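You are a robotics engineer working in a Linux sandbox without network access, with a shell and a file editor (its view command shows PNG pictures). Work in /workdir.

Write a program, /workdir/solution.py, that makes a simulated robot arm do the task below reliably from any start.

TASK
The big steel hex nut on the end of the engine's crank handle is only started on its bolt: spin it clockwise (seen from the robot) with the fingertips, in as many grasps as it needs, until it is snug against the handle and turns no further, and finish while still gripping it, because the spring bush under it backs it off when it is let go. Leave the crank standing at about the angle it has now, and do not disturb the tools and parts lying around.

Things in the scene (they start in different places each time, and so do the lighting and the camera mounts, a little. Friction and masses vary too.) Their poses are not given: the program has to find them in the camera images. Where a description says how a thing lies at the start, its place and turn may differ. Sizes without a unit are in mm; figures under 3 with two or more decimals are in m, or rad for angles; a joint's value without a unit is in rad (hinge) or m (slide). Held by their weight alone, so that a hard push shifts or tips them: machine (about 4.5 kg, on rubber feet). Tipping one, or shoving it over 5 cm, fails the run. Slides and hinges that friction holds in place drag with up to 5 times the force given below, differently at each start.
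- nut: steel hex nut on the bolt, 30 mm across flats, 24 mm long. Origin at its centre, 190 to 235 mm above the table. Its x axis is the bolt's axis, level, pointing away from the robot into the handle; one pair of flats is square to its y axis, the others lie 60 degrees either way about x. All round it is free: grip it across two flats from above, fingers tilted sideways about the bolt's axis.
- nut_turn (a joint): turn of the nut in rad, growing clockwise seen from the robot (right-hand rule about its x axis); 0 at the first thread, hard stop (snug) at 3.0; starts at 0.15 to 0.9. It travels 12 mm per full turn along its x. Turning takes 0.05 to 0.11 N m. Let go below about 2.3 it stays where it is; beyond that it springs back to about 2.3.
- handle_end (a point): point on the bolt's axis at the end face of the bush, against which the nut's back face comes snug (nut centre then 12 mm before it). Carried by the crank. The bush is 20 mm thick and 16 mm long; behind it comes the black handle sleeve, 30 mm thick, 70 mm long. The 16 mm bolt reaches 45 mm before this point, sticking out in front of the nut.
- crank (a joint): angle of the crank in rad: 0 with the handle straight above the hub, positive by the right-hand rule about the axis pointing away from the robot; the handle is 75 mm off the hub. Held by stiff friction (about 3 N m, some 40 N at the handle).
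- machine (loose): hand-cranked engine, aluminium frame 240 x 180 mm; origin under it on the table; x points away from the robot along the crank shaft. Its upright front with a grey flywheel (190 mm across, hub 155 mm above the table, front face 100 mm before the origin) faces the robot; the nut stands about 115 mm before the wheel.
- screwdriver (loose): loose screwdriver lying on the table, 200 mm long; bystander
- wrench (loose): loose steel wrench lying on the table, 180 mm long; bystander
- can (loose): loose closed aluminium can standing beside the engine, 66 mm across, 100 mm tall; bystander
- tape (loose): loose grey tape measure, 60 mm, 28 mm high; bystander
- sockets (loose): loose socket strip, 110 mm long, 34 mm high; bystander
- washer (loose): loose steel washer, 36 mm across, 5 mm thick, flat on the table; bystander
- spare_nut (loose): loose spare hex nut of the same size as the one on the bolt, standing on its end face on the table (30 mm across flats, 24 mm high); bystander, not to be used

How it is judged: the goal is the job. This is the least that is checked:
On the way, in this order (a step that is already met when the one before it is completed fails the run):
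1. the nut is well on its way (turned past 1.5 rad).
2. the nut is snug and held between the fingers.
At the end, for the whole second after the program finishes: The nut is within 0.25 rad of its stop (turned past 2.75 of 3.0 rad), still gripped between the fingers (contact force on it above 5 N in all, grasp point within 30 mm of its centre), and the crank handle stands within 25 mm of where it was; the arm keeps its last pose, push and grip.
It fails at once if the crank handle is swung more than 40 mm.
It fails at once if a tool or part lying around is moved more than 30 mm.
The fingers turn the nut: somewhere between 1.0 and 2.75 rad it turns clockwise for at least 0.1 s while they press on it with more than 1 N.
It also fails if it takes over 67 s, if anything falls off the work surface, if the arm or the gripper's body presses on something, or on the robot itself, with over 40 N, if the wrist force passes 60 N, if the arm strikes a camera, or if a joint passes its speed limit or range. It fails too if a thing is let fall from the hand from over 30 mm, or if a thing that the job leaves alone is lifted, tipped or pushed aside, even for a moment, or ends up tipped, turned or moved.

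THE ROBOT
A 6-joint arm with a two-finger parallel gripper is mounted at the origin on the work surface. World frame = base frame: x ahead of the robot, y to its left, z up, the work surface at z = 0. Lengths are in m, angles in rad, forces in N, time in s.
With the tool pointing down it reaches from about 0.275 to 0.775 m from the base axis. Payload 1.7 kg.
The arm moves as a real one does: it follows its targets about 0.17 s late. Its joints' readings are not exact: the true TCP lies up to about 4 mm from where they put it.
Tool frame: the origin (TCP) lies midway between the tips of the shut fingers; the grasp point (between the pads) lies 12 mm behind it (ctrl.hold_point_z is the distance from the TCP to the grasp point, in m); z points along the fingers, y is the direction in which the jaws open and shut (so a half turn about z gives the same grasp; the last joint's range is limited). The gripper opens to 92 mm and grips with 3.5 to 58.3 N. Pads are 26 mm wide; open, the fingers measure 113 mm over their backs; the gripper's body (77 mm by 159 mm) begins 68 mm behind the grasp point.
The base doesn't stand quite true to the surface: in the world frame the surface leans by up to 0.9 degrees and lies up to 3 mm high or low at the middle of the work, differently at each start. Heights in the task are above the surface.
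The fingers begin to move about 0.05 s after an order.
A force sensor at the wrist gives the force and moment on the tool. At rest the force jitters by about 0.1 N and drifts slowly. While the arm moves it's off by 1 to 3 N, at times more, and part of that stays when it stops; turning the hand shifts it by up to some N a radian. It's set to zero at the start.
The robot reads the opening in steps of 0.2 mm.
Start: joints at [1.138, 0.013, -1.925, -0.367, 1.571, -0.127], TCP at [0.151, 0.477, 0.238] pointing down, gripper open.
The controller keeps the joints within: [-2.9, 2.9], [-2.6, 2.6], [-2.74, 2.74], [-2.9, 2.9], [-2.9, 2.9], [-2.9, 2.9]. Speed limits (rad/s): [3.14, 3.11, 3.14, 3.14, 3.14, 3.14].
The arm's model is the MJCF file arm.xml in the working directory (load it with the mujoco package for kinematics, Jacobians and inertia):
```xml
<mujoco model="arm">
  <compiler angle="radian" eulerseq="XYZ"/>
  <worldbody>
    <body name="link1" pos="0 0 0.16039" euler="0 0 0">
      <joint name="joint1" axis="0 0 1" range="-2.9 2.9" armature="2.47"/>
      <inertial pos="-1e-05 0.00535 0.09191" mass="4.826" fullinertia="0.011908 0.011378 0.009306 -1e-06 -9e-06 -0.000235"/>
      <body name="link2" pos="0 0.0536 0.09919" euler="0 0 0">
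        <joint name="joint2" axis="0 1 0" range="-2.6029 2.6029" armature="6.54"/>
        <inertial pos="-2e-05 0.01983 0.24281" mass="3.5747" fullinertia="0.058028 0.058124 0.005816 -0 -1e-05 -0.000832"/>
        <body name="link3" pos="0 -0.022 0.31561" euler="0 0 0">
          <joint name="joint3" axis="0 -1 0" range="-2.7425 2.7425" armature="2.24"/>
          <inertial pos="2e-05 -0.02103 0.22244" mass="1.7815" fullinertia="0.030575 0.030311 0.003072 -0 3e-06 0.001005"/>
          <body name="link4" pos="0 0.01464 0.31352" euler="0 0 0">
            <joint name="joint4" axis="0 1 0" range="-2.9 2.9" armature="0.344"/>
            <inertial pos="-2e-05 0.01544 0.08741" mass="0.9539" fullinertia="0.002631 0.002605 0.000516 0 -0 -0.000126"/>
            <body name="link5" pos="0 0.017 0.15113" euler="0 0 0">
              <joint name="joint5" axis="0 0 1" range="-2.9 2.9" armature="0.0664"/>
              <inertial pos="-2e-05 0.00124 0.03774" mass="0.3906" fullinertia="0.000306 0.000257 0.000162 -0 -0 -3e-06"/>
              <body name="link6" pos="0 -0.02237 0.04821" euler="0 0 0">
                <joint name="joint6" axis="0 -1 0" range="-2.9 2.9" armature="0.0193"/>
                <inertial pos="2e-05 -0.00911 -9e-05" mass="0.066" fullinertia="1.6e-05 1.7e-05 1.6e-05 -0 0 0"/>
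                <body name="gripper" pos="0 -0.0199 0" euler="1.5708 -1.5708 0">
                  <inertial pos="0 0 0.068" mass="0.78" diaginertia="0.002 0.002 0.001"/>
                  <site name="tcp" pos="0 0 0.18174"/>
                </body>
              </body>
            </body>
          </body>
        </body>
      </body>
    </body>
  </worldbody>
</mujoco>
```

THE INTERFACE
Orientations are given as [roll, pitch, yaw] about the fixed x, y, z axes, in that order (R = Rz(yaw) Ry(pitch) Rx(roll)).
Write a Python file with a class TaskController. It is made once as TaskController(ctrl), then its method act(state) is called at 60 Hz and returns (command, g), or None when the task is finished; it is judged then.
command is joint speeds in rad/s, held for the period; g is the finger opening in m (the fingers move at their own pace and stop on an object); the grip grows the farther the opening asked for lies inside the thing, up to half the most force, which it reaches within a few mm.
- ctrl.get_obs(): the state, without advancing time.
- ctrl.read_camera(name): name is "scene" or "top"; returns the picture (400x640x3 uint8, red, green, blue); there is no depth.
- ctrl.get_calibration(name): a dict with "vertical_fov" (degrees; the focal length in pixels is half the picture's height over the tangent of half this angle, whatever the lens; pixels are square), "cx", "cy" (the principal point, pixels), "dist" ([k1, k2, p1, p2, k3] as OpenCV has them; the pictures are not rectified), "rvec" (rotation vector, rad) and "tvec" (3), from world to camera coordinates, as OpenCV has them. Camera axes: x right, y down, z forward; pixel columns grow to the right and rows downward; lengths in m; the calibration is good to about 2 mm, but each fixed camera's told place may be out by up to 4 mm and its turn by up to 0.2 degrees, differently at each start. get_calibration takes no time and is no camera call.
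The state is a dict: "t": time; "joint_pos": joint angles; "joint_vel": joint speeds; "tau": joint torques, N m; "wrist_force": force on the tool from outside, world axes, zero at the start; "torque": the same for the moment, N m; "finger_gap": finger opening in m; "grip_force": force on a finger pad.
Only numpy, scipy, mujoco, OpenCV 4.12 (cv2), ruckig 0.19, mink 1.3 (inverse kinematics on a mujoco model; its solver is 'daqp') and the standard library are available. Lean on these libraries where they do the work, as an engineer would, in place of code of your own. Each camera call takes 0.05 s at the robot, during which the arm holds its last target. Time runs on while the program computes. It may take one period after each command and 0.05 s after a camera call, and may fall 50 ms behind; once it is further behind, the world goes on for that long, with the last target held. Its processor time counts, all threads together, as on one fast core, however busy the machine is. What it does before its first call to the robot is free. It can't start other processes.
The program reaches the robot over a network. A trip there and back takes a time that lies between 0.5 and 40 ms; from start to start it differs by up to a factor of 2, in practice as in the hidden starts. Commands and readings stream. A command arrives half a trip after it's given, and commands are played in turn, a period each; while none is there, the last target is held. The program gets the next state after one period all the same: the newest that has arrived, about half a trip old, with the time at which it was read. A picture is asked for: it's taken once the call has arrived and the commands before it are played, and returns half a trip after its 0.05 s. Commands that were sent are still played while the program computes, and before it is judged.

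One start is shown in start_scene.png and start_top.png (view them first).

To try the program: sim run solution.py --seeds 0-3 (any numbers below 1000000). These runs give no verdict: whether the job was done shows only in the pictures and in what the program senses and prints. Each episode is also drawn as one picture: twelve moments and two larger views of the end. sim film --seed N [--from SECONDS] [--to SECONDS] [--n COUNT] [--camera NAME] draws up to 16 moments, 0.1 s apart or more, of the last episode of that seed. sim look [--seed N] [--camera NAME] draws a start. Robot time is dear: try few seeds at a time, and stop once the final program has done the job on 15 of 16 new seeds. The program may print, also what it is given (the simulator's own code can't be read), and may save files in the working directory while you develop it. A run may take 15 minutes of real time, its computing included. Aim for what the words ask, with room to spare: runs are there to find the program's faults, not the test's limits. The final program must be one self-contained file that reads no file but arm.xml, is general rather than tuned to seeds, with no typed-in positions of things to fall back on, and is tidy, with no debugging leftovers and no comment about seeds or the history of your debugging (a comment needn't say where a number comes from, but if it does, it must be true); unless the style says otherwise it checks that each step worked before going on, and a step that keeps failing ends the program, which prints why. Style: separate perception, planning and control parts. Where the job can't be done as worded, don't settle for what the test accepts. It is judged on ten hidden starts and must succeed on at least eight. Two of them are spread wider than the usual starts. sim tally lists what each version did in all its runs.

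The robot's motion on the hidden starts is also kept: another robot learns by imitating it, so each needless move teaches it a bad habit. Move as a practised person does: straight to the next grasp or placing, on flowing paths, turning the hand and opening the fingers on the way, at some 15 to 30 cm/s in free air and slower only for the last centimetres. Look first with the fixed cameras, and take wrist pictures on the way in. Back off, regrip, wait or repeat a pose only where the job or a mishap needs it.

View /workdir/start_scene.png

View /workdir/start_top.png

```bash
cd /workdir; ls -la; sim --help; sim run --help; sim look --help; sim film --help; nproc; python -V
```

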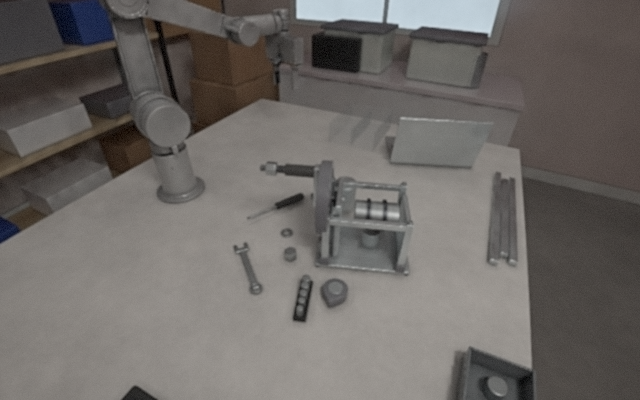

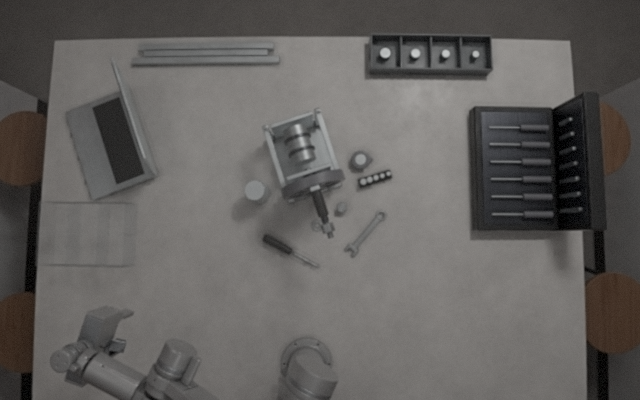

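```text
total 632
drwxr-xr-x  3 agent agent   4096 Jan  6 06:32 .
drwxr-xr-x 23 root  root    4096 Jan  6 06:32 ..
-rw-r--r--  1 agent agent   2080 Jan  1  1970 arm.xml
drwxr-xr-x  2 agent agent   4096 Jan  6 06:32 pics
-rw-r--r--  1 agent agent 323255 Jan  1  1970 start_scene.png
-rw-r--r--  1 agent agent 305968 Jan  1  1970 start_top.png
usage: sim [-h] {run,look,film,tally} ...

positional arguments:
  {run,look,film,tally}

options:
  -h, --help            show this help message and exit
usage: sim run [-h] [--seeds SEEDS] [--film] program

positional arguments:
  program

options:
  -h, --help     show this help message and exit
  --seeds SEEDS
  --film
usage: sim look [-h] [--seed SEED] [--camera CAMERA]

options:
  -h, --help       show this help message and exit
  --seed SEED
  --camera CAMERA
usage: sim film [-h] [--seed SEED] [--from START] [--to STOP] [--n N]
                [--camera CAMERA]

options:
  -h, --help       show this help message and exit
  --seed SEED
  --from START
  --to STOP
  --n N
  --camera CAMERA
4
Python 3.13.15
```

```bash
cd /workdir; mkdir -p data; cat > grab.py <<'E'
import numpy as np, cv2, pickle, time, os
class TaskController:
    def __init__(s, ctrl):
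        s.c=ctrl
        d={n:dict(img=[ctrl.read_camera(n) for _ in range(3)],cal=ctrl.get_calibration(n)) for n in('scene','top')}
        d['obs']=ctrl.get_obs()
        k=len(os.listdir('data'))
        pickle.dump(d,open(f'data/g{k}.pkl','wb'))
        print(k,d['scene']['cal'],d['top']['cal'],d['obs'],ctrl.hold_point_z,[a for a in dir(ctrl) if a[0]!='_'])
    def act(s,st): return None
E
sim run grab.py --seeds 0-1; ls data pics; sim look --seed 2; ls pics
```

```text
seed 0: ran (1.64 s)
  peaks (forces smoothed over 0.04 s; joint_speed as a share of its limit): {'wrist_N': 0.04, 'joint_speed': 0.0}
  printed:
    1 {'vertical_fov': 63.27836147719236, 'cx': 321.8710100106892, 'cy': 200.69616720222092, 'dist': array([-0.05112604,  0.        ,  0.        ,  0.        ,  0.        ]), 'rvec': array([ 2.19885497,  0.52395029, -0.24548641]), 'tvec': array([-0.44899221, -0.06077252,  1.1197315 ])} {'vertical_fov': 52.846763702592746, 'cx': 317.18793072080285, 'cy': 197.24411268002422, 'dist': array([-0.05735459,  0.        ,  0.        ,  0.        ,  0.        ]), 'rvec': array([ 2.14634011, -2.1599188 ,  0.13045535]), 'tvec': array([-0.05410821,  0.55032374,  1.22567444])} {'t': 0.3417, 'joint_pos': array([ 1.13820021,  0.01328511, -1.92583883, -0.36720516,  1.57080899,
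           -0.12680732]), 'joint_vel': array([-0.00047071, -0.00096863,  0.00427963, -0.00089768, -0.00183802,
            0.00219961]), 'tau': array([  0.06346743, -13.5107806 ,  15.899968  ,  -3.09040299,
             0.02020289,  -0.07962399]), 'wrist_force': array([-0.11941203,  0.02856414,  0.0883638 ]), 'torque': array([ 0.00953817,  0.01312149, -0.01672683]), 'grip_force': 0.0, 'finger_gap': 0.09199600000000001} 0.0115 ['Unreachable', 'get_calibration', 'get_obs', 'hold_point_z', 'read_camera']
seed 1: ran (1.63 s)
  peaks (forces smoothed over 0.04 s; joint_speed as a share of its limit): {'wrist_N': 0.04, 'joint_speed': 0.0}
  printed:
    0 {'vertical_fov': 63.27836147719236, 'cx': 321.8710100106892, 'cy': 200.69616720222092, 'dist': array([-0.05112604,  0.        ,  0.        ,  0.        ,  0.        ]), 'rvec': array([ 2.15148405,  0.49449196, -0.25974403]), 'tvec': array([-0.45542549, -0.03597847,  1.1125094 ])} {'vertical_fov': 52.846763702592746, 'cx': 317.18793072080285, 'cy': 197.24411268002422, 'dist': array([-0.05735459,  0.        ,  0.        ,  0.        ,  0.        ]), 'rvec': array([ 2.13577721, -2.17929836,  0.13380108]), 'tvec': array([-0.03354371,  0.55033884,  1.2484844 ])} {'t': 0.3333, 'joint_pos': array([ 1.13819591,  0.01328584, -1.92585156, -0.36721424,  1.57080208,
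           -0.12679433]), 'joint_vel': array([ 0.00098312,  0.00049722,  0.00397546, -0.00261337, -0.0001787 ,
            0.00012923]), 'tau': array([-2.80188221e-01, -1.33298480e+01,  1.58803551e+01, -2.98603506e+00,
            5.07710622e-03, -4.49039708e-02]), 'wrist_force': array([ 0.01718492, -0.11541604, -0.01646491]), 'torque': array([ 0.00651322, -0.00579958,  0.02916154]), 'grip_force': 0.0, 'finger_gap': 0.09199600000000001} 0.0115 ['Unreachable', 'get_calibration', 'get_obs', 'hold_point_z', 'read_camera']
2 run
data:
g0.pkl
g1.pkl

pics:
picture: /workdir/pics/look_1.png
look_1.png
```

```bash
cd /workdir; mv data/g1.pkl data/s0.pkl; mv data/g0.pkl data/s1.pkl; cat > grab.py <<'E'
import numpy as np, pickle
class TaskController:
    def __init__(s, ctrl):
        d={n:dict(img=[ctrl.read_camera(n) for _ in range(3)],cal=ctrl.get_calibration(n)) for n in('scene','top')}
        k=int(abs(d['top']['cal']['tvec'][0])*1e9)
        pickle.dump(d,open(f'data/h{k}.pkl','wb'))
        print('KEY',k)
    def act(s,st): return None
E
sim run grab.py --seeds 2-19 > g.log; python - <<'E'
import re,os
t=open('g.log').read()
for s,k in re.findall(r'seed (\d+):.*?KEY (\d+)',t,re.S): os.rename(f'data/h{k}.pkl',f'data/s{s}.pkl')
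import pickle,cv2,numpy as np
for n,c in(('top',(220,80,420,280)),('scene',(220,110,440,290))):
    T=[]
    for s in range(20):
        d=pickle.load(open(f'data/s{s}.pkl','rb'))
        im=np.mean(d[n]['img'],0).astype(np.uint8)[c[1]:c[3],c[0]:c[2],::-1]
        im=cv2.resize(im,None,fx=1.8,fy=1.8,interpolation=cv2.INTER_CUBIC); cv2.putText(im,str(s),(5,20),0,.7,(0,255,255),2);T.append(im)
    cv2.imwrite(f'pics/m_{n}.png',np.vstack([np.hstack(T[i:i+5]) for i in range(0,20,5)]))
E
ls data run* 
```

View /workdir/pics/m_top.png

View /workdir/pics/m_scene.png

```text
data:
s0.pkl
s1.pkl
s10.pkl
s11.pkl
s12.pkl
s13.pkl
s14.pkl
s15.pkl
s16.pkl
s17.pkl
s18.pkl
s19.pkl
s2.pkl
s3.pkl
s4.pkl
s5.pkl
s6.pkl
s7.pkl
s8.pkl
s9.pkl
ls: cannot access 'run*': No such file or directory
```

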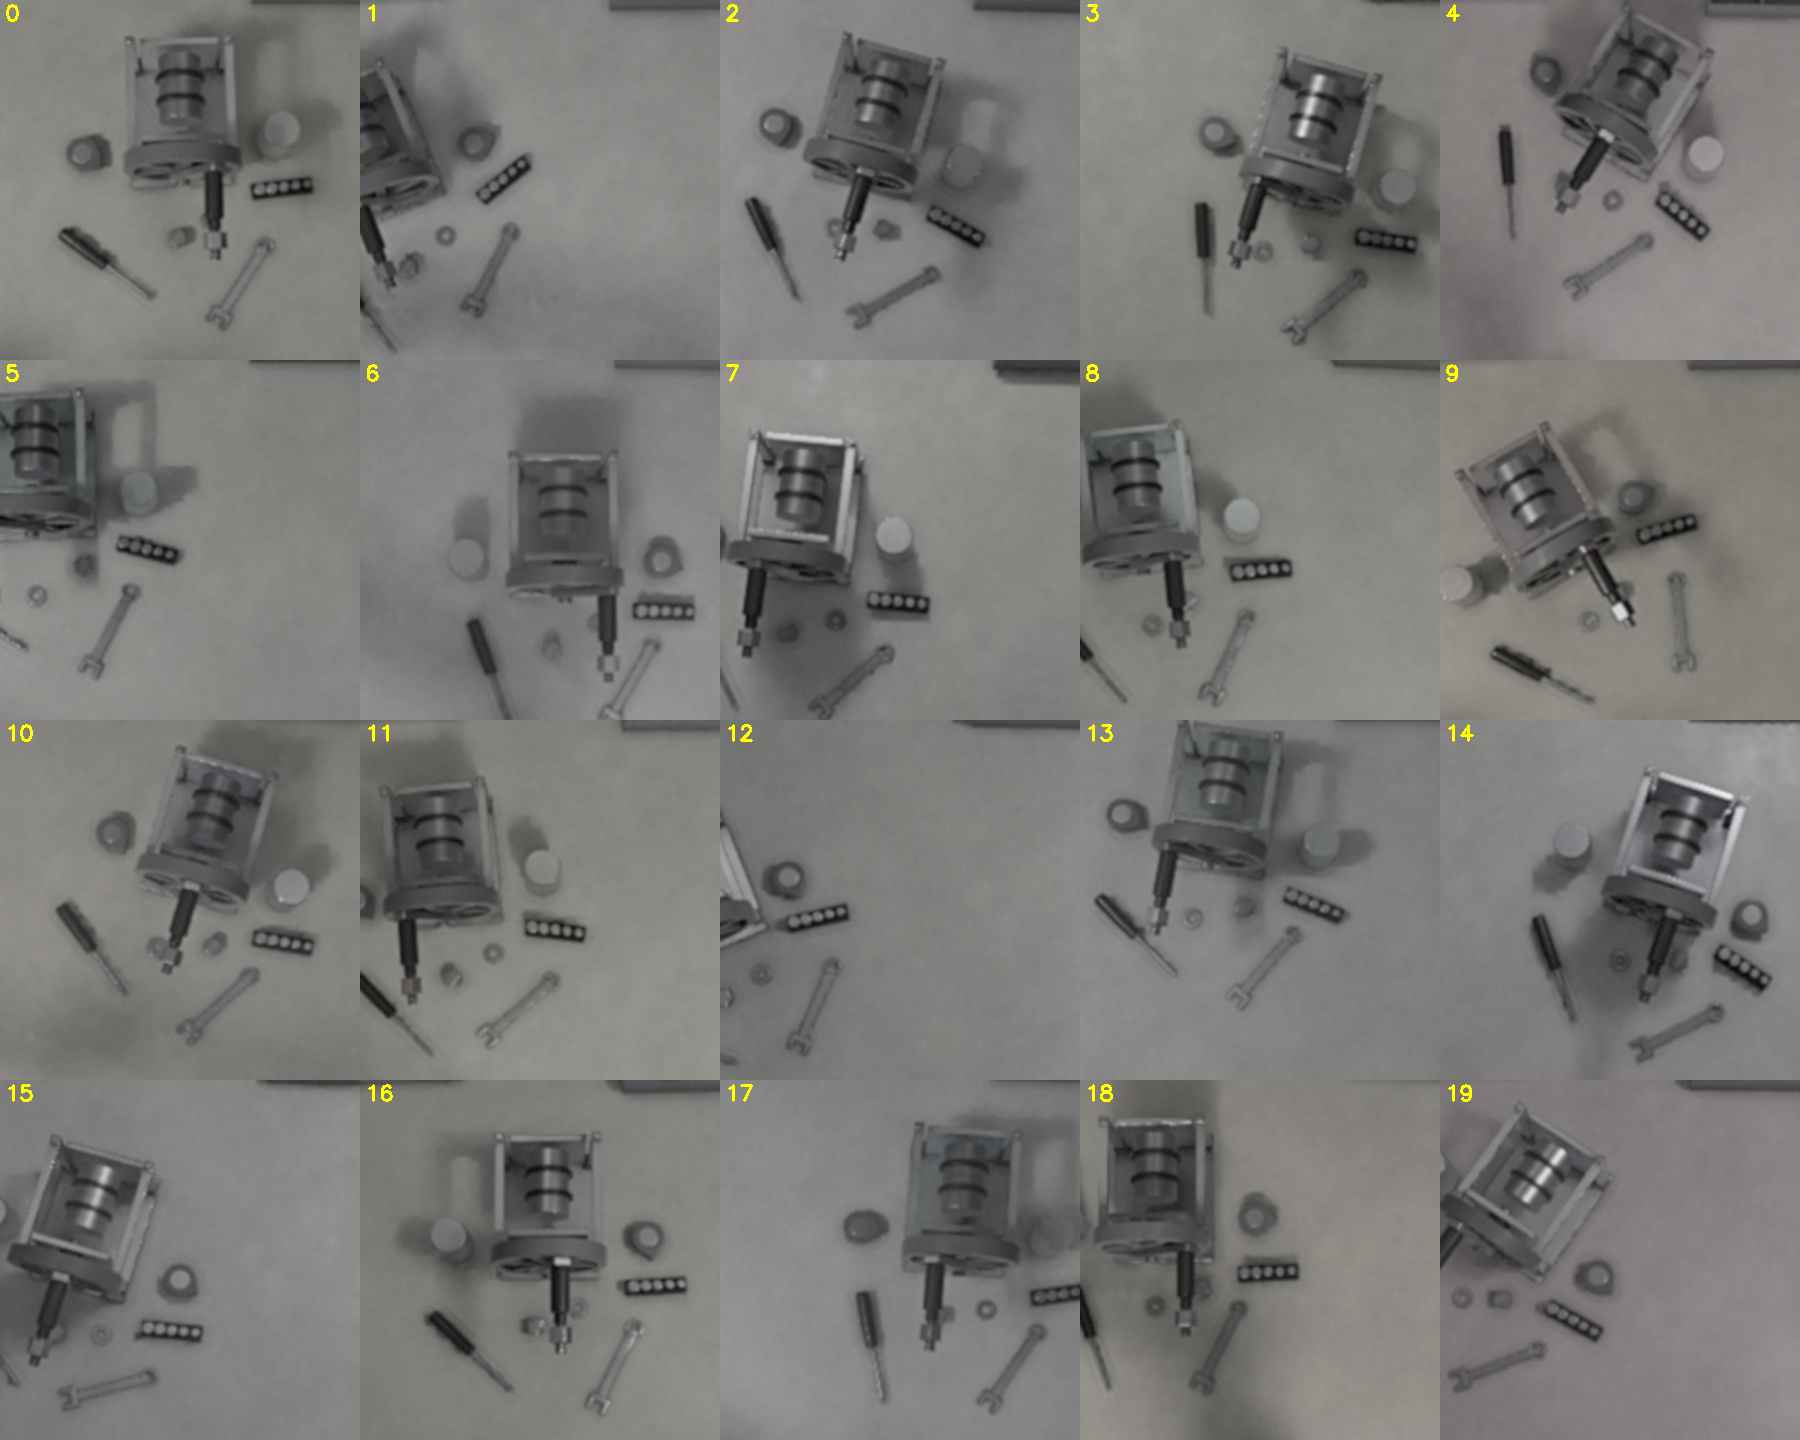

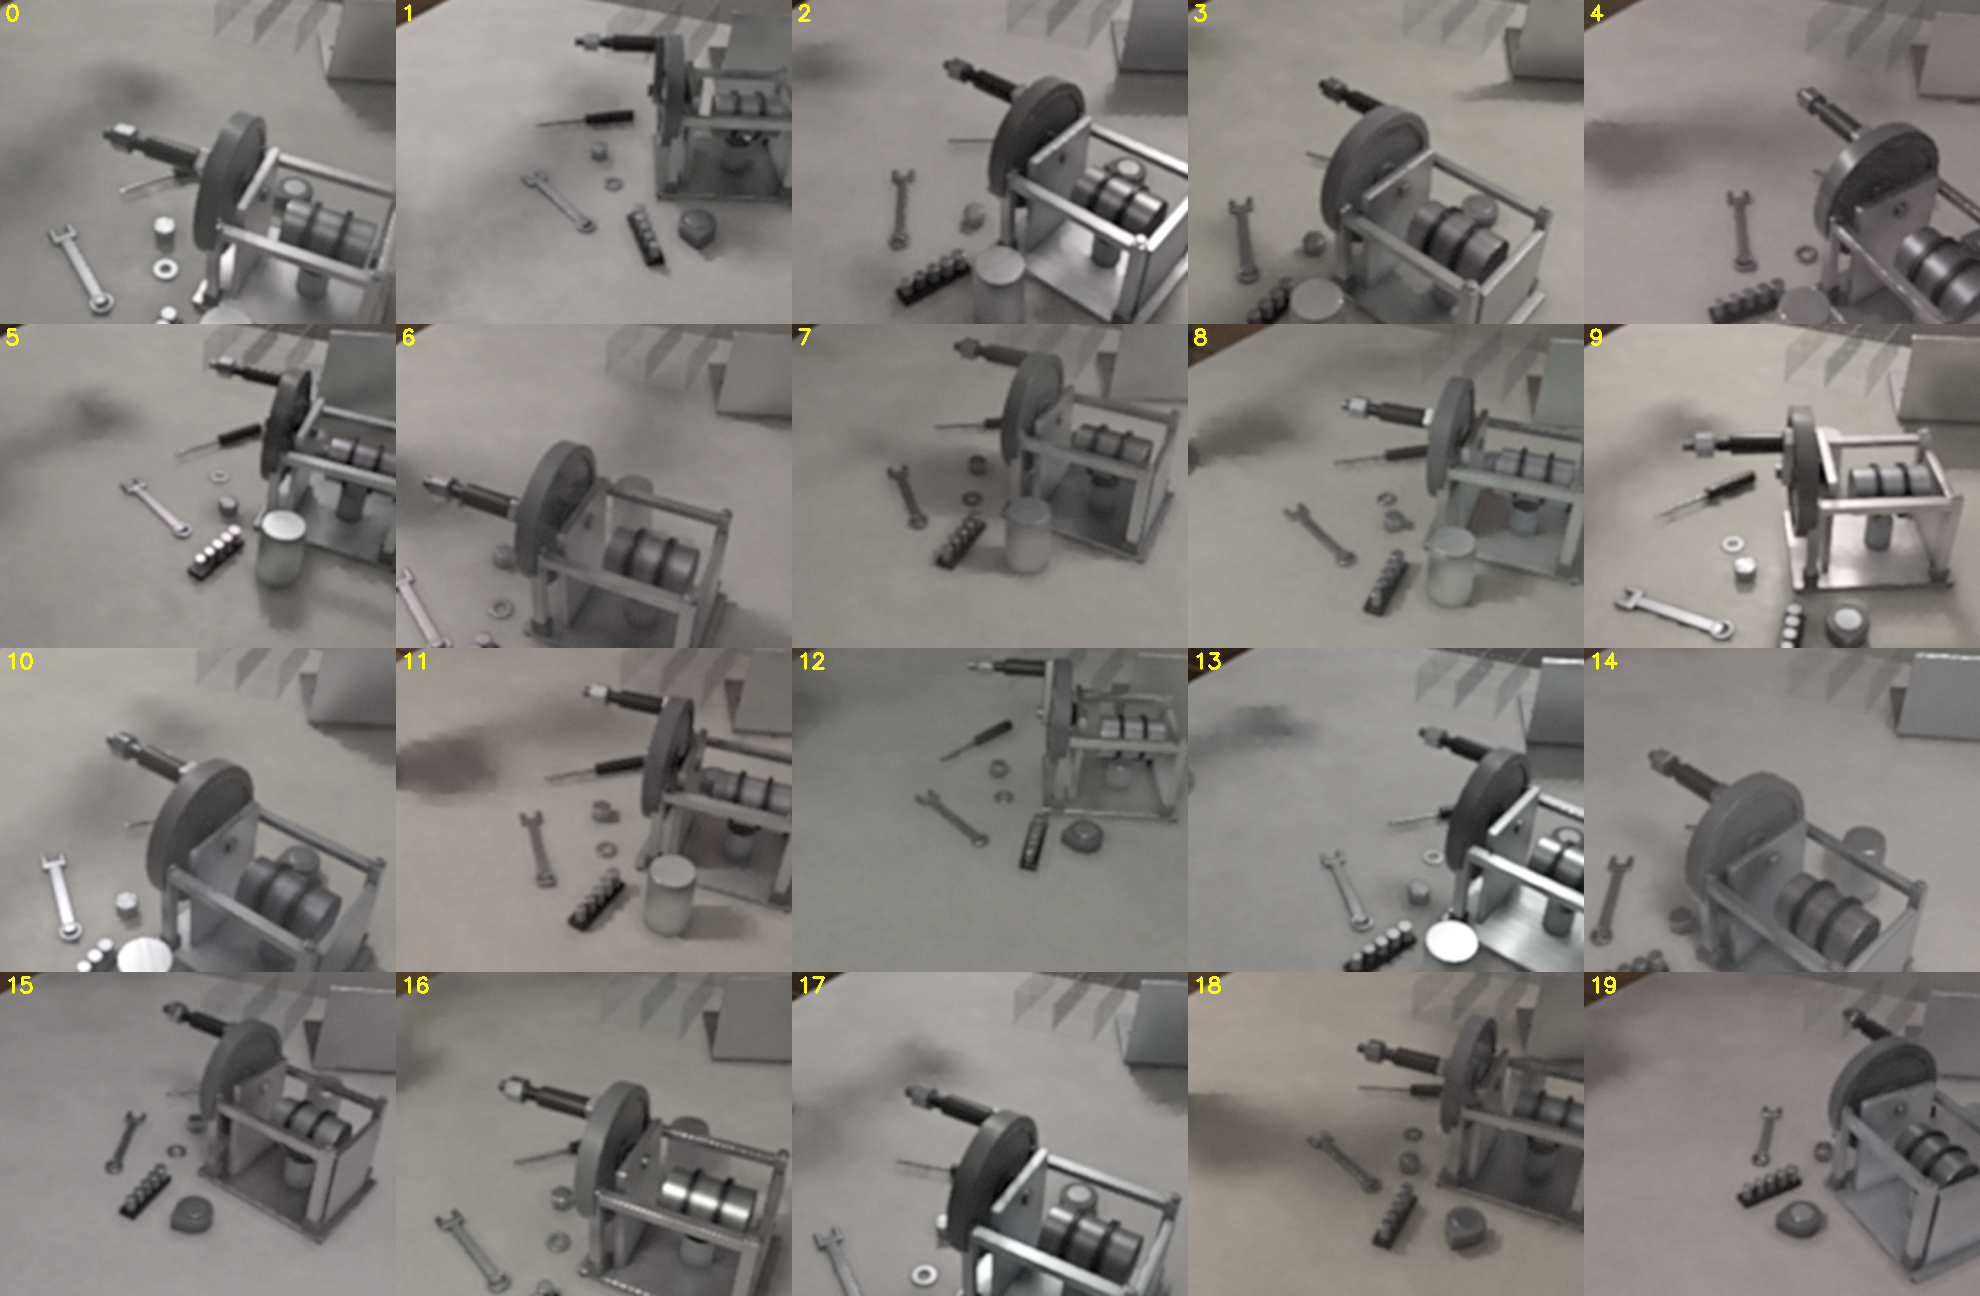

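```bash
cd /workdir; python - <<'E'
import pickle,cv2,numpy as np
T=[]
for s,a,b in((9,(310,210),(280,178)),(0,(338,200),(305,190)),(16,(331,207),(305,182))):
    d=pickle.load(open(f'data/s{s}.pkl','rb'))
    R=[]
    for n,c in(('top',a),('scene',b)):
        im=np.mean(d[n]['img'],0)[c[1]-45:c[1]+35,c[0]-55:c[0]+65,::-1]
        im=np.clip(im*1.4,0,255).astype(np.uint8)
        R.append(cv2.resize(im,None,fx=7,fy=7,interpolation=cv2.INTER_CUBIC))
        cal=d[n]['cal'];Rm=cv2.Rodrigues(cal['rvec'])[0];print(n,-Rm.T@cal['tvec'],np.std(np.array(d[n]['img'],float),0,ddof=1).mean())
    T.append(np.hstack(R))
cv2.imwrite('pics/z.png',np.vstack(T))
E
```

View /workdir/pics/z.png

```text
top [ 0.39638558 -0.0380141   1.30945855] 1.5826154607846765
scene [ 0.82273267 -0.5977361   0.6318228 ] 1.7390771509787228
top [ 0.3904859  -0.06441547  1.285081  ] 1.546253207522256
scene [ 0.80777175 -0.61256606  0.65677511] 2.0613830437820937
top [ 0.38946083 -0.05782158  1.30930846] 1.5693960026280092
scene [ 0.83276708 -0.60811261  0.63966044] 1.7750920698674972
```

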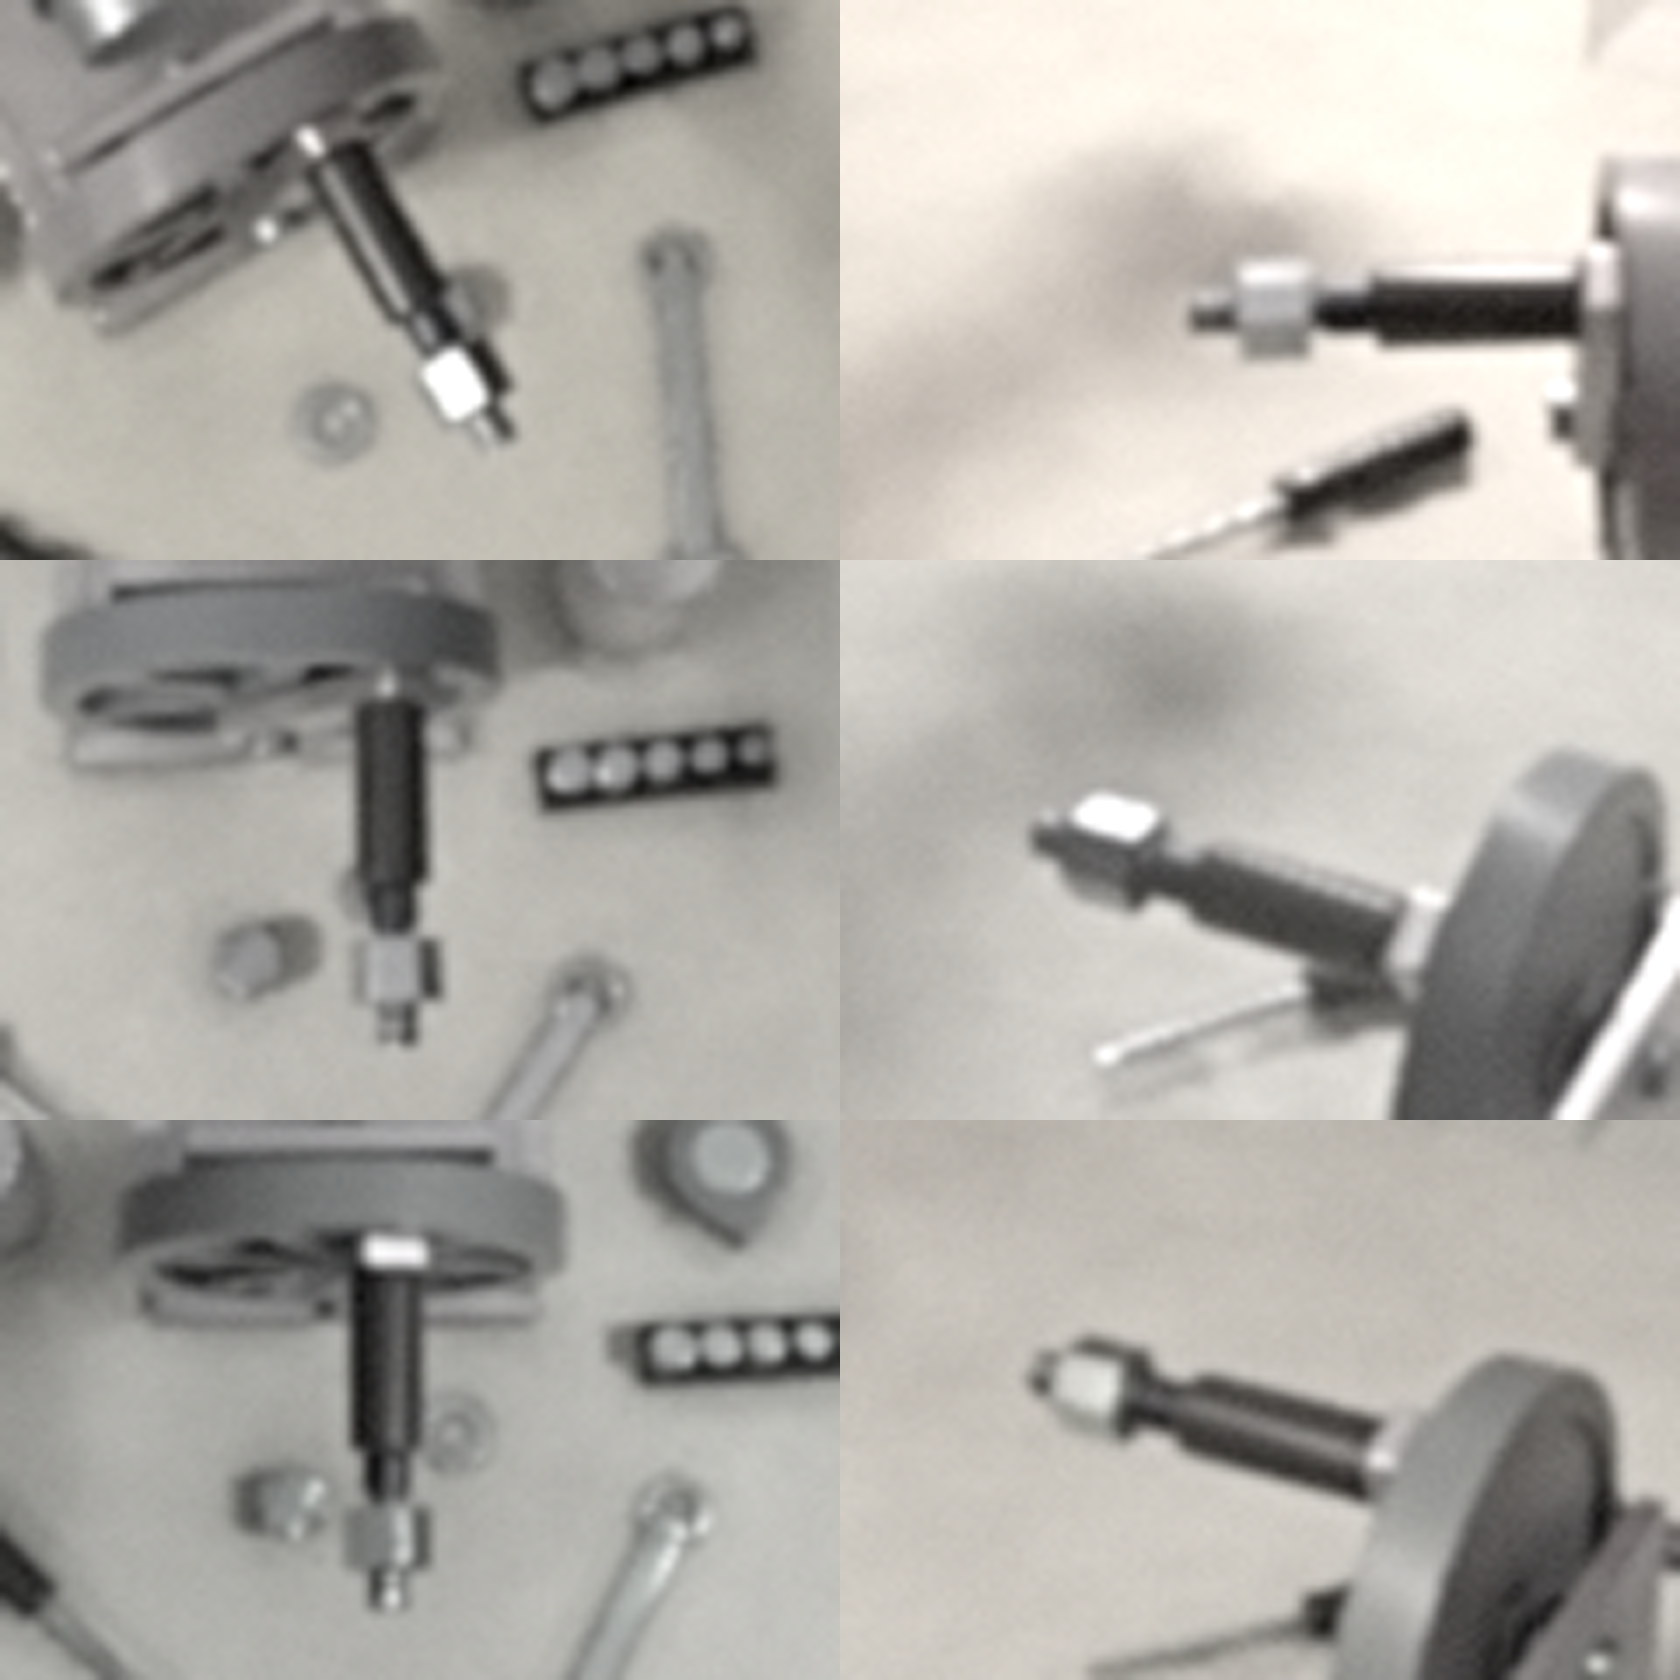

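```bash
cd /workdir; cat > p_head.py <<'E'
"""Spin the hex nut on the engine's crank handle until it is snug, and keep holding it.

Perception fits a model of the handle to the two fixed cameras, planning picks the
grasps and strokes, and control carries them out, yielding to the wrist force.
"""
from dataclasses import dataclass

import cv2
import mujoco
import numpy as np
from ruckig import InputParameter, Ruckig, Trajectory
from scipy.ndimage import map_coordinates, maximum_filter
from scipy.optimize import least_squares, minimize
from scipy.spatial.transform import Rotation

cv2.setNumThreads(1)

DT = 1 / 60
UP = np.array([0.0, 0.0, 1.0])

# Parts on the bolt's axis as (front, back, radius), measured from the bush's end face.
BOLT = (-0.045, 0.0, 0.008)
BUSH = (0.0, 0.016, 0.010)
SLEEVE = (0.016, 0.086, 0.015)
WHEEL = (0.099, 0.127, 0.095)
NUT_FLATS = 0.030
NUT_LENGTH = 0.024
NUT_LEAD = 0.012 / (2 * np.pi)      # travel per radian
FLAT_STEP = np.pi / 3               # the hexagon repeats after this turn
START_TURN = 0.525                  # middle of the range in which the nut starts
SPRING_TURN = 2.3                   # let go beyond this, the nut springs back
SNUG_TURN = 3.0
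HUB_HEIGHT = 0.155
CRANK_RADIUS = 0.075


class TaskFailed(Exception):
    """A step could not be done; the message says why."""


def unit(v):
    return v / np.linalg.norm(v)


def wrap(angle, period):
    return (angle + period / 2) % period - period / 2


def bolt_frame(yaw):
    """Columns: along the bolt (away from the robot), to the left, up."""
    c, s = np.cos(yaw), np.sin(yaw)
    return np.array([[c, -s, 0.0], [s, c, 0.0], [0.0, 0.0, 1.0]])


def nut_offset(turn):
    """Place of the nut's centre along the bolt, from the bush's end face."""
    return -NUT_LENGTH / 2 - (SNUG_TURN - turn) * NUT_LEAD


E
cat > p_perc.py <<'E'
# ---------------------------------------------------------------- perception

@dataclass
class Handle:
    """The crank handle and its nut as the cameras see them."""
    end: np.ndarray         # centre of the bush's end face
    yaw: float              # heading of the bolt's axis
    crank: float
    roll: float = 0.0       # roll about the bolt at which a pair of flats faces sideways

    @property
    def frame(self):
        return bolt_frame(self.yaw)

    @property
    def hub(self):
        """Point of the crank shaft's axis that is abreast of the bush's end face."""
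        return self.end - self.frame @ [0, -np.sin(self.crank), np.cos(self.crank)] * CRANK_RADIUS

    @property
    def turn(self):
        """The nut's turn on its thread; it starts within a span of less than one flat."""
        return START_TURN + wrap(self.roll - self.crank - START_TURN, FLAT_STEP)


class View:
    """An undistorted grey picture with its pinhole camera."""

    def __init__(self, pictures, calibration):
        grey = np.mean(pictures, axis=(0, 3), dtype=np.float32)
        focal = grey.shape[0] / 2 / np.tan(np.radians(calibration["vertical_fov"]) / 2)
        k = np.array([[focal, 0, calibration["cx"]], [0, focal, calibration["cy"]], [0, 0, 1]])
        maps = cv2.initUndistortRectifyMap(k, np.asarray(calibration["dist"], float), None, k,
                                           grey.shape[::-1], cv2.CV_32FC1)
        self.grey = cv2.remap(grey, *maps, cv2.INTER_CUBIC, borderMode=cv2.BORDER_REPLICATE)
        self.log = cv2.GaussianBlur(np.log(np.maximum(self.grey, 0) + 10), (0, 0), 0.7)
        rotation = cv2.Rodrigues(np.asarray(calibration["rvec"], float))[0]
        shift = np.asarray(calibration["tvec"], float).ravel()
        self.matrix = k @ np.column_stack([rotation, shift])
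        self.eye = -rotation.T @ shift

    def project(self, points):
        p = points @ self.matrix[:, :3].T + self.matrix[:, 3]
        return p[..., :2] / p[..., 2:]

    def log_brightness(self, points):
        pixels = self.project(points)
        return map_coordinates(self.log, [pixels[..., 1], pixels[..., 0]], order=1, mode="nearest")

    def at_height(self, point, height):
        """The point on the same line of sight that lies at the given height."""
        return self.eye + (point - self.eye) * (height - self.eye[2]) / (point[2] - self.eye[2])


def dark_bars(top, count=8):
    """Sleeve-sized dark bars in the top view, as (middle, yaw), the darkest first."""
    cell, half = 0.003, 170
    middle = np.array([0.45, 0.0, HUB_HEIGHT + 0.75 * CRANK_RADIUS])
    bars = []
    for yaw in np.radians(np.arange(-70, 71, 5)):
        axes = bolt_frame(yaw)[:, :2] * cell
        corner = middle - axes @ [half, half]
        plane = np.vstack([np.column_stack([axes, corner]), [0, 0, 1]])
        flat = cv2.warpPerspective(top.log, top.matrix @ plane, (2 * half, 2 * half),
                                   flags=cv2.INTER_LINEAR | cv2.WARP_INVERSE_MAP,
                                   borderMode=cv2.BORDER_REPLICATE)
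        strip = cv2.blur(flat, (23, 3))
        sides = np.minimum(np.roll(strip, 7, axis=0), np.roll(strip, -7, axis=0))
        score = sides - cv2.blur(flat, (23, 7))
        for row, col in np.argwhere((score == maximum_filter(score, 15)) & (score > 0.15)):
            bars.append((score[row, col], corner + axes @ [col, row], yaw))
    kept = []
    for _, place, yaw in sorted(bars, key=lambda bar: -bar[0]):
        if len(kept) < count and all(np.linalg.norm(place - other) > 0.035 for other, _ in kept):
            kept.append((place, yaw))
    return kept


def behind_wheel(view, handle, points, margin=0.0):
    """Which of the points before the flywheel it hides from the camera."""
    axis, hidden = handle.frame[:, 0], np.zeros(len(points), bool)
    rays = view.eye - points
    for face in WHEEL[:2]:
        centre = handle.hub + face * axis
        reach = (centre - points) @ axis / (rays @ axis + 1e-12)
        miss = np.linalg.norm(points + reach[:, None] * rays - centre, axis=1)
        hidden |= (reach > 0) & (miss < WHEEL[2] + margin)
    return hidden


def outline_scores(view, handle):
    """Mean contrast across the outlines of the dark sleeve and bush, and of the flywheel."""
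    frame, step = handle.frame, 0.0035
    axis = frame[:, 0]
    across = unit(np.cross(axis, view.eye - handle.end))
    along = np.r_[0.002, 0.007, 0.012, np.linspace(0.021, 0.081, 11)]
    radius = np.where(along < BUSH[1], BUSH[2], SLEEVE[2])[:, None]
    spine = handle.end + along[:, None] * axis
    offsets = np.array([radius + step, radius - step, -radius - step, -radius + step])
    b = view.log_brightness(spine + offsets * across)
    contrast = np.tanh((b[[0, 2]] - b[[1, 3]]) / 0.5)
    sleeve = np.mean(contrast * ~behind_wheel(view, handle, spine))

    angles = np.linspace(-1.4, 1.4, 21)
    spokes = np.outer(np.sin(angles), frame[:, 1]) + np.outer(np.cos(angles), UP)
    rim = handle.hub + np.array(WHEEL[:2])[:, None, None] * axis + WHEEL[2] * spokes
    normals = np.cross(np.cross(axis, spokes), view.eye - rim)
    normals *= step / np.linalg.norm(normals, axis=-1, keepdims=True)
    b = view.log_brightness(np.array([rim + normals, rim - normals]))
    return sleeve, np.mean(np.tanh(np.abs(b[0] - b[1]) / 0.25))


def locate_handle(top, scene):
    """The handle's pose to a few millimetres, from the outlines in both views."""
    def score(handle):
        return sum(outline_scores(top, handle)) + sum(outline_scores(scene, handle))

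    def best_crank(middle, yaw):
        trials = []
        for crank in np.linspace(-1.4, 1.4, 29):
            place = top.at_height(middle, HUB_HEIGHT + CRANK_RADIUS * np.cos(crank))
            trials.append(Handle(place - np.mean(SLEEVE[:2]) * bolt_frame(yaw)[:, 0], yaw, crank))
        return max(((score(trial), trial) for trial in trials), key=lambda pair: pair[0])

    def polish(guess):
        def moved(d):
            return Handle(guess.end + guess.frame @ d[:3] * 0.004,
                          guess.yaw + 0.04 * d[3], guess.crank + 0.08 * d[4])

        def cost(d):
            handle = moved(d)
            return 0.02 * ((handle.hub[2] - HUB_HEIGHT) / 0.006) ** 2 - score(handle)

        simplex = np.vstack([np.zeros(5), np.diag([-2.0, 1, 1, 1, 1])])
        fit = minimize(cost, np.zeros(5), method="Nelder-Mead",
                       options=dict(initial_simplex=simplex, xatol=0.1, fatol=0.005, maxfev=150))
        return -fit.fun, moved(fit.x)

    guesses = sorted((best_crank(*bar) for bar in dark_bars(top)), key=lambda pair: -pair[0])
    if not guesses:
        raise TaskFailed("the top camera shows nothing like the handle")
    return max((polish(guess) for _, guess in guesses[:2]), key=lambda pair: pair[0])


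class Patch:
    """The pixels round the handle in one view, compared with a drawing of it.

    Each facet of the drawing, and the background, takes the brightness that fits best,
    so nothing need be known about the lighting.
    """
    FINE = 4        # the drawing's pixels per picture pixel
    BLUR = 0.9      # the picture's softness, pixels
    FACETS = 10     # facets on a round part

    def __init__(self, view, handle):
        self.view = view
        axis = handle.frame[:, 0]
        across = unit(np.cross(axis, view.eye - handle.end))
        outline = view.project(np.array([handle.end + a * axis + b * across for a, b in (
            (-0.058, -0.026), (-0.058, 0.026), (0.078, 0.024), (0.078, -0.024))]))
        self.corner = np.floor(outline.min(axis=0)).astype(int) - 2
        self.size = np.ceil(outline.max(axis=0)).astype(int) + 3 - self.corner
        mask = np.zeros(self.size[::-1], np.uint8)
        cv2.fillConvexPoly(mask, np.round(outline - self.corner).astype(np.int32), 1)
        angles = np.linspace(0, 2 * np.pi, 32)
        ring = np.column_stack([0 * angles, np.cos(angles), np.sin(angles)]) @ handle.frame.T
        rims = [handle.hub + face * axis + (WHEEL[2] + 0.007) * ring for face in WHEEL[:2]]
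        if (view.eye - handle.hub) @ axis > WHEEL[0]:
            wheel = np.round(view.project(np.vstack(rims)) - self.corner).astype(np.int32)
            cv2.fillConvexPoly(mask, cv2.convexHull(wheel), 0)
        self.rows, self.cols = np.nonzero(mask)
        self.seen = map_coordinates(view.grey, [self.rows + self.corner[1], self.cols + self.corner[0]],
                                    order=0, mode="nearest").astype(float)
        self.ramps = np.column_stack([self.rows, self.cols]) / self.size.max() - 0.5
        fine = np.indices(self.size[::-1] * self.FINE) // self.FINE
        self.pixel_of_fine = fine[0] * self.size[0] + fine[1]
        self.weights = np.ones(len(self.seen))

    def facets(self, handle):
        """The facets that face the camera, the farthest part's first."""
        frame = handle.frame
        eye = (self.view.eye - handle.end) @ frame
        nut = nut_offset(START_TURN) + np.array([-0.5, 0.5]) * NUT_LENGTH
        facing = np.arctan2(eye[2], eye[1])
        parts = [(BOLT[0], nut[0], BOLT[2], self.FACETS, facing),
                 (*nut, NUT_FLATS / np.sqrt(3), 6, handle.roll + FLAT_STEP / 2),
                 (nut[1], BUSH[1], BUSH[2], self.FACETS, facing),
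                 (*SLEEVE, self.FACETS, facing)]
        for front, back, radius, sides, roll in parts if eye[0] > 0 else parts[::-1]:
            if sides != 6:
                radius /= np.cos(np.pi / sides)
            angles = roll + np.arange(sides + 1) * 2 * np.pi / sides
            ring = np.column_stack([0 * angles, np.cos(angles), np.sin(angles)]) * radius
            ends = np.array([ring + [front, 0, 0], ring + [back, 0, 0]])
            a, b = self.view.project(handle.end + ends @ frame.T)
            yield b if eye[0] > 0 else a
            for i in np.flatnonzero((ring[:-1] + ring[1:]) @ eye > 0):
                yield np.array([a[i], a[i + 1], b[i + 1], b[i]])

    def misfit(self, handle):
        """Picture less drawing, for each pixel of the patch."""
        labels = np.zeros(self.pixel_of_fine.shape, np.uint8)
        for count, facet in enumerate(self.facets(handle), start=2):
            fine = (facet - self.corner + 0.5) * self.FINE - 0.5
            cv2.fillConvexPoly(labels, np.round(fine * 16).astype(np.int32), count - 1, shift=4)
        cover = np.bincount((self.pixel_of_fine * count + labels).ravel(),
                            minlength=self.size.prod() * count)
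        cover = cover.astype(np.float32).reshape(*self.size[::-1], count) / self.FINE ** 2
        cover = cv2.GaussianBlur(cover, (5, 5), self.BLUR)[self.rows, self.cols]
        basis = np.column_stack([cover, cover[:, :1] * self.ramps])
        weighted = basis.T * self.weights
        ridge = 0.03 * np.eye(basis.shape[1])
        values = self.seen - self.seen.mean()
        return values - basis @ np.linalg.solve(weighted @ basis + ridge, weighted @ values)


def refine_handle(views, guess):
    """Fit the drawing to both pictures, which also gives the hexagon's roll."""
    patches = [Patch(view, guess) for view in views]
    # The two lines of sight may pass each other in this direction, as the calibrations err.
    skew = unit(np.cross(*(view.eye - guess.end for view in views)))
    scale = np.array([0.001, 0.001, 0.001, 0.015, 0.08, 0.001])

    def moved(d, side=0):
        d = d * scale
        return Handle(guess.end + d[:3] + side * d[5] * skew, guess.yaw + d[3], guess.crank, d[4])

    def misfit(d):
        return np.concatenate([patch.misfit(moved(d, side)) * np.sqrt(patch.weights)
                               for patch, side in zip(patches, (1, -1))])

    def residuals(d):
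        return np.r_[misfit(d), 3.0 * d[[0, 1, 2, 3, 5]]]

    def jacobian(d):
        return np.column_stack([residuals(d + e) - residuals(d - e) for e in 0.5 * np.eye(6)])

    def best_roll(d):
        trials = np.tile(d, (10, 1))
        trials[:, 4] = np.arange(10) * FLAT_STEP / 10 / scale[4]
        return min(trials, key=lambda trial: np.sum(misfit(trial) ** 2))

    d = np.zeros(6)
    for _ in range(2):
        d = least_squares(residuals, best_roll(d), jacobian, max_nfev=5, ftol=0.003).x
        for patch, side in zip(patches, (1, -1)):
            patch.weights = 1 / (1 + (patch.misfit(moved(d, side)) / 12) ** 2)
    return moved(d)


E
cat > tp.py <<'E'
import os;os.environ['OPENBLAS_NUM_THREADS']='1'
import pickle,time,sys
exec(open('p_head.py').read()+open('p_perc.py').read())
T=[]
seeds=range(int(sys.argv[1]),int(sys.argv[2]))
for s in seeds:
    d=pickle.load(open(f'data/s{s}.pkl','rb'))
    t0=time.time()
    V=[View(d[n]['img'][:2],d[n]['cal']) for n in('top','scene')]
    sc,g=locate_handle(*V);t1=time.time()
    h=refine_handle(V,g);t2=time.time()
    print(s,'sc %.2f'%sc,np.round([outline_scores(v,g) for v in V],2).ravel(),np.round(h.end,3),'d',np.round((h.end-g.end)@h.frame*1e3,1),'yaw %.2f (%.3f) crank %.2f hubz %.3f roll %.2f turn %.2f  t %.2f %.2f'%(h.yaw,h.yaw-g.yaw,h.crank,h.hub[2],h.roll,h.turn,t1-t0,t2-t1))
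    R=[]
    for v in V:
        c=v.project(h.end+h.frame[:,0]*.05).astype(int)-[45,45];Z=5
        im=cv2.cvtColor(cv2.resize(np.clip(v.grey[c[1]:c[1]+90,c[0]:c[0]+90]*1.4,0,255).astype(np.uint8),None,fx=Z,fy=Z,interpolation=cv2.INTER_CUBIC),cv2.COLOR_GRAY2BGR)
        for f in Patch(v,h).facets(h):
            for p in f: cv2.circle(im,tuple(np.round((p-c+.5)*Z-.5).astype(int).tolist()),1,(0,0,255),-1)
        a=np.linspace(-1.6,1.6,30)
        for x in WHEEL[:2]:
            for p in v.project(h.hub+np.c_[a*0+x,.095*np.sin(a),.095*np.cos(a)]@h.frame.T): cv2.circle(im,tuple(np.round((p-c+.5)*Z-.5).astype(int).tolist()),1,(0,255,0),-1)
        cv2.putText(im,str(s),(5,20),0,.7,(0,255,255),2);R.append(im)
    T.append(np.hstack(R))
for k in range(0,len(T)-9,10): cv2.imwrite(f'pics/f{k//10}.png',np.vstack([np.hstack(T[i:i+2]) for i in range(k,k+10,2)]))
E
python tp.py 0 20
```

View /workdir/pics/f0.png

```text
0 sc 2.32 [0.87 0.49 0.47 0.5 ] [ 0.497 -0.117  0.221] d [-1.  -0.8  0.3] yaw -0.01 (-0.020) crank 0.44 hubz 0.153 roll 0.51 turn 0.07  t 0.41 0.20
1 sc 2.70 [0.87 0.5  0.81 0.53] [0.457 0.188 0.219] d [ 2.  -0.7 -0. ] yaw 0.39 (-0.024) crank -0.39 hubz 0.150 roll 1.02 turn 0.36  t 0.53 0.21
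2 sc 2.99 [0.78 0.59 0.87 0.76] [0.493 0.016 0.23 ] d [ 0.  -0.6  1.5] yaw -0.28 (-0.018) crank 0.19 hubz 0.156 roll 0.11 turn 0.98  t 0.52 0.22
3 sc 2.67 [0.85 0.54 0.57 0.72] [ 0.464 -0.013  0.204] d [ 1.9  0.4 -2.4] yaw -0.28 (-0.028) crank -0.77 hubz 0.150 roll 0.84 turn 0.56  t 0.48 0.21
4 sc 2.83 [0.86 0.51 0.71 0.78] [0.567 0.024 0.235] d [-0.4 -0.1  0.3] yaw -0.54 (-0.015) crank 0.22 hubz 0.162 roll 0.63 turn 0.41  t 0.53 0.19
5 sc 2.83 [0.94 0.58 0.56 0.75] [0.503 0.23  0.202] d [-1.6  0.4 -0.5] yaw -0.01 (-0.036) crank -0.88 hubz 0.154 roll 0.63 turn 0.46  t 0.48 0.23
6 sc 2.70 [0.8  0.45 0.75 0.7 ] [ 0.416 -0.168  0.202] d [-0.7  0.5 -0.5] yaw 0.02 (-0.008) crank 0.94 hubz 0.158 roll 0.73 turn 0.84  t 0.50 0.19
7 sc 2.70 [0.91 0.65 0.67 0.47] [0.434 0.173 0.231] d [ 4.9 -0.8  1.3] yaw -0.08 (-0.018) crank -0.20 hubz 0.157 roll 0.35 turn 0.54  t 0.56 0.26
8 sc 2.80 [0.91 0.5  0.81 0.6 ] [0.456 0.054 0.205] d [ 0.4 -1.  -1.7] yaw 0.12 (-0.020) crank 0.70 hubz 0.148 roll 0.10 turn 0.45  t 0.48 0.27
9 sc 2.45 [0.75 0.63 0.6  0.47] [ 0.485 -0.05   0.225] d [1.  0.1 0.7] yaw 0.48 (-0.026) crank 0.44 hubz 0.157 roll 0.37 turn 0.98  t 0.46 0.27
10 sc 2.14 [0.8  0.33 0.3  0.73] [ 0.487 -0.061  0.224] d [ 2.3 -2.1  1.4] yaw -0.30 (-0.027) crank 0.20 hubz 0.151 roll 0.10 turn 0.95  t 0.51 0.24
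11 sc 2.81 [0.92 0.42 0.77 0.7 ] [0.459 0.156 0.206] d [-1.8 -1.3  0.1] yaw 0.07 (-0.011) crank -0.78 hubz 0.153 roll 0.11 turn 0.88  t 0.54 0.24
12 sc 2.86 [0.84 0.68 0.77 0.58] [0.416 0.242 0.219] d [-0.5 -1.  -0.7] yaw 0.35 (0.003) crank -0.39 hubz 0.149 roll 0.21 turn 0.60  t 0.54 0.23
13 sc 2.58 [0.83 0.57 0.62 0.56] [0.565 0.099 0.207] d [-0.4 -2.1  3. ] yaw -0.18 (-0.023) crank -0.89 hubz 0.159 roll 0.10 turn 0.99  t 0.57 0.23
14 sc 1.00 [0.7  0.21 0.01 0.08] [0.45 0.04 0.2 ] d [ 2.4  1.3 -0.3] yaw 0.38 (-0.033) crank -0.91 hubz 0.154 roll 0.42 turn 0.28  t 0.49 0.16
15 sc 1.44 [0.47 0.27 0.01 0.69] [ 0.837 -0.491  0.223] d [ 1.6  2.7 -5.3] yaw -0.10 (-0.010) crank 0.03 hubz 0.148 roll 0.92 turn 0.89  t 0.45 0.76
Traceback (most recent call last):
  File "/workdir/tp.py", line 16, in <module>
    im=cv2.cvtColor(cv2.resize(np.clip(v.grey[c[1]:c[1]+90,c[0]:c[0]+90]*1.4,0,255).astype(np.uint8),None,fx=Z,fy=Z,interpolation=cv2.INTER_CUBIC),cv2.COLOR_GRAY2BGR)
                    ~~~~~~~~~~^^^^^^^^^^^^^^^^^^^^^^^^^^^^^^^^^^^^^^^^^^^^^^^^^^^^^^^^^^^^^^^^^^^^^^^^^^^^^^^^^^^^^^^^^^^^^^^^^^^^^^^^^^^^^^^^^^^^
cv2.error: OpenCV(4.12.0) /io/opencv/modules/imgproc/src/resize.cpp:4208: error: (-215:Assertion failed) !ssize.empty() in function 'resize'
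```

```text
The path /workdir/pics/f0.png does not exist. Please provide a valid path.
```

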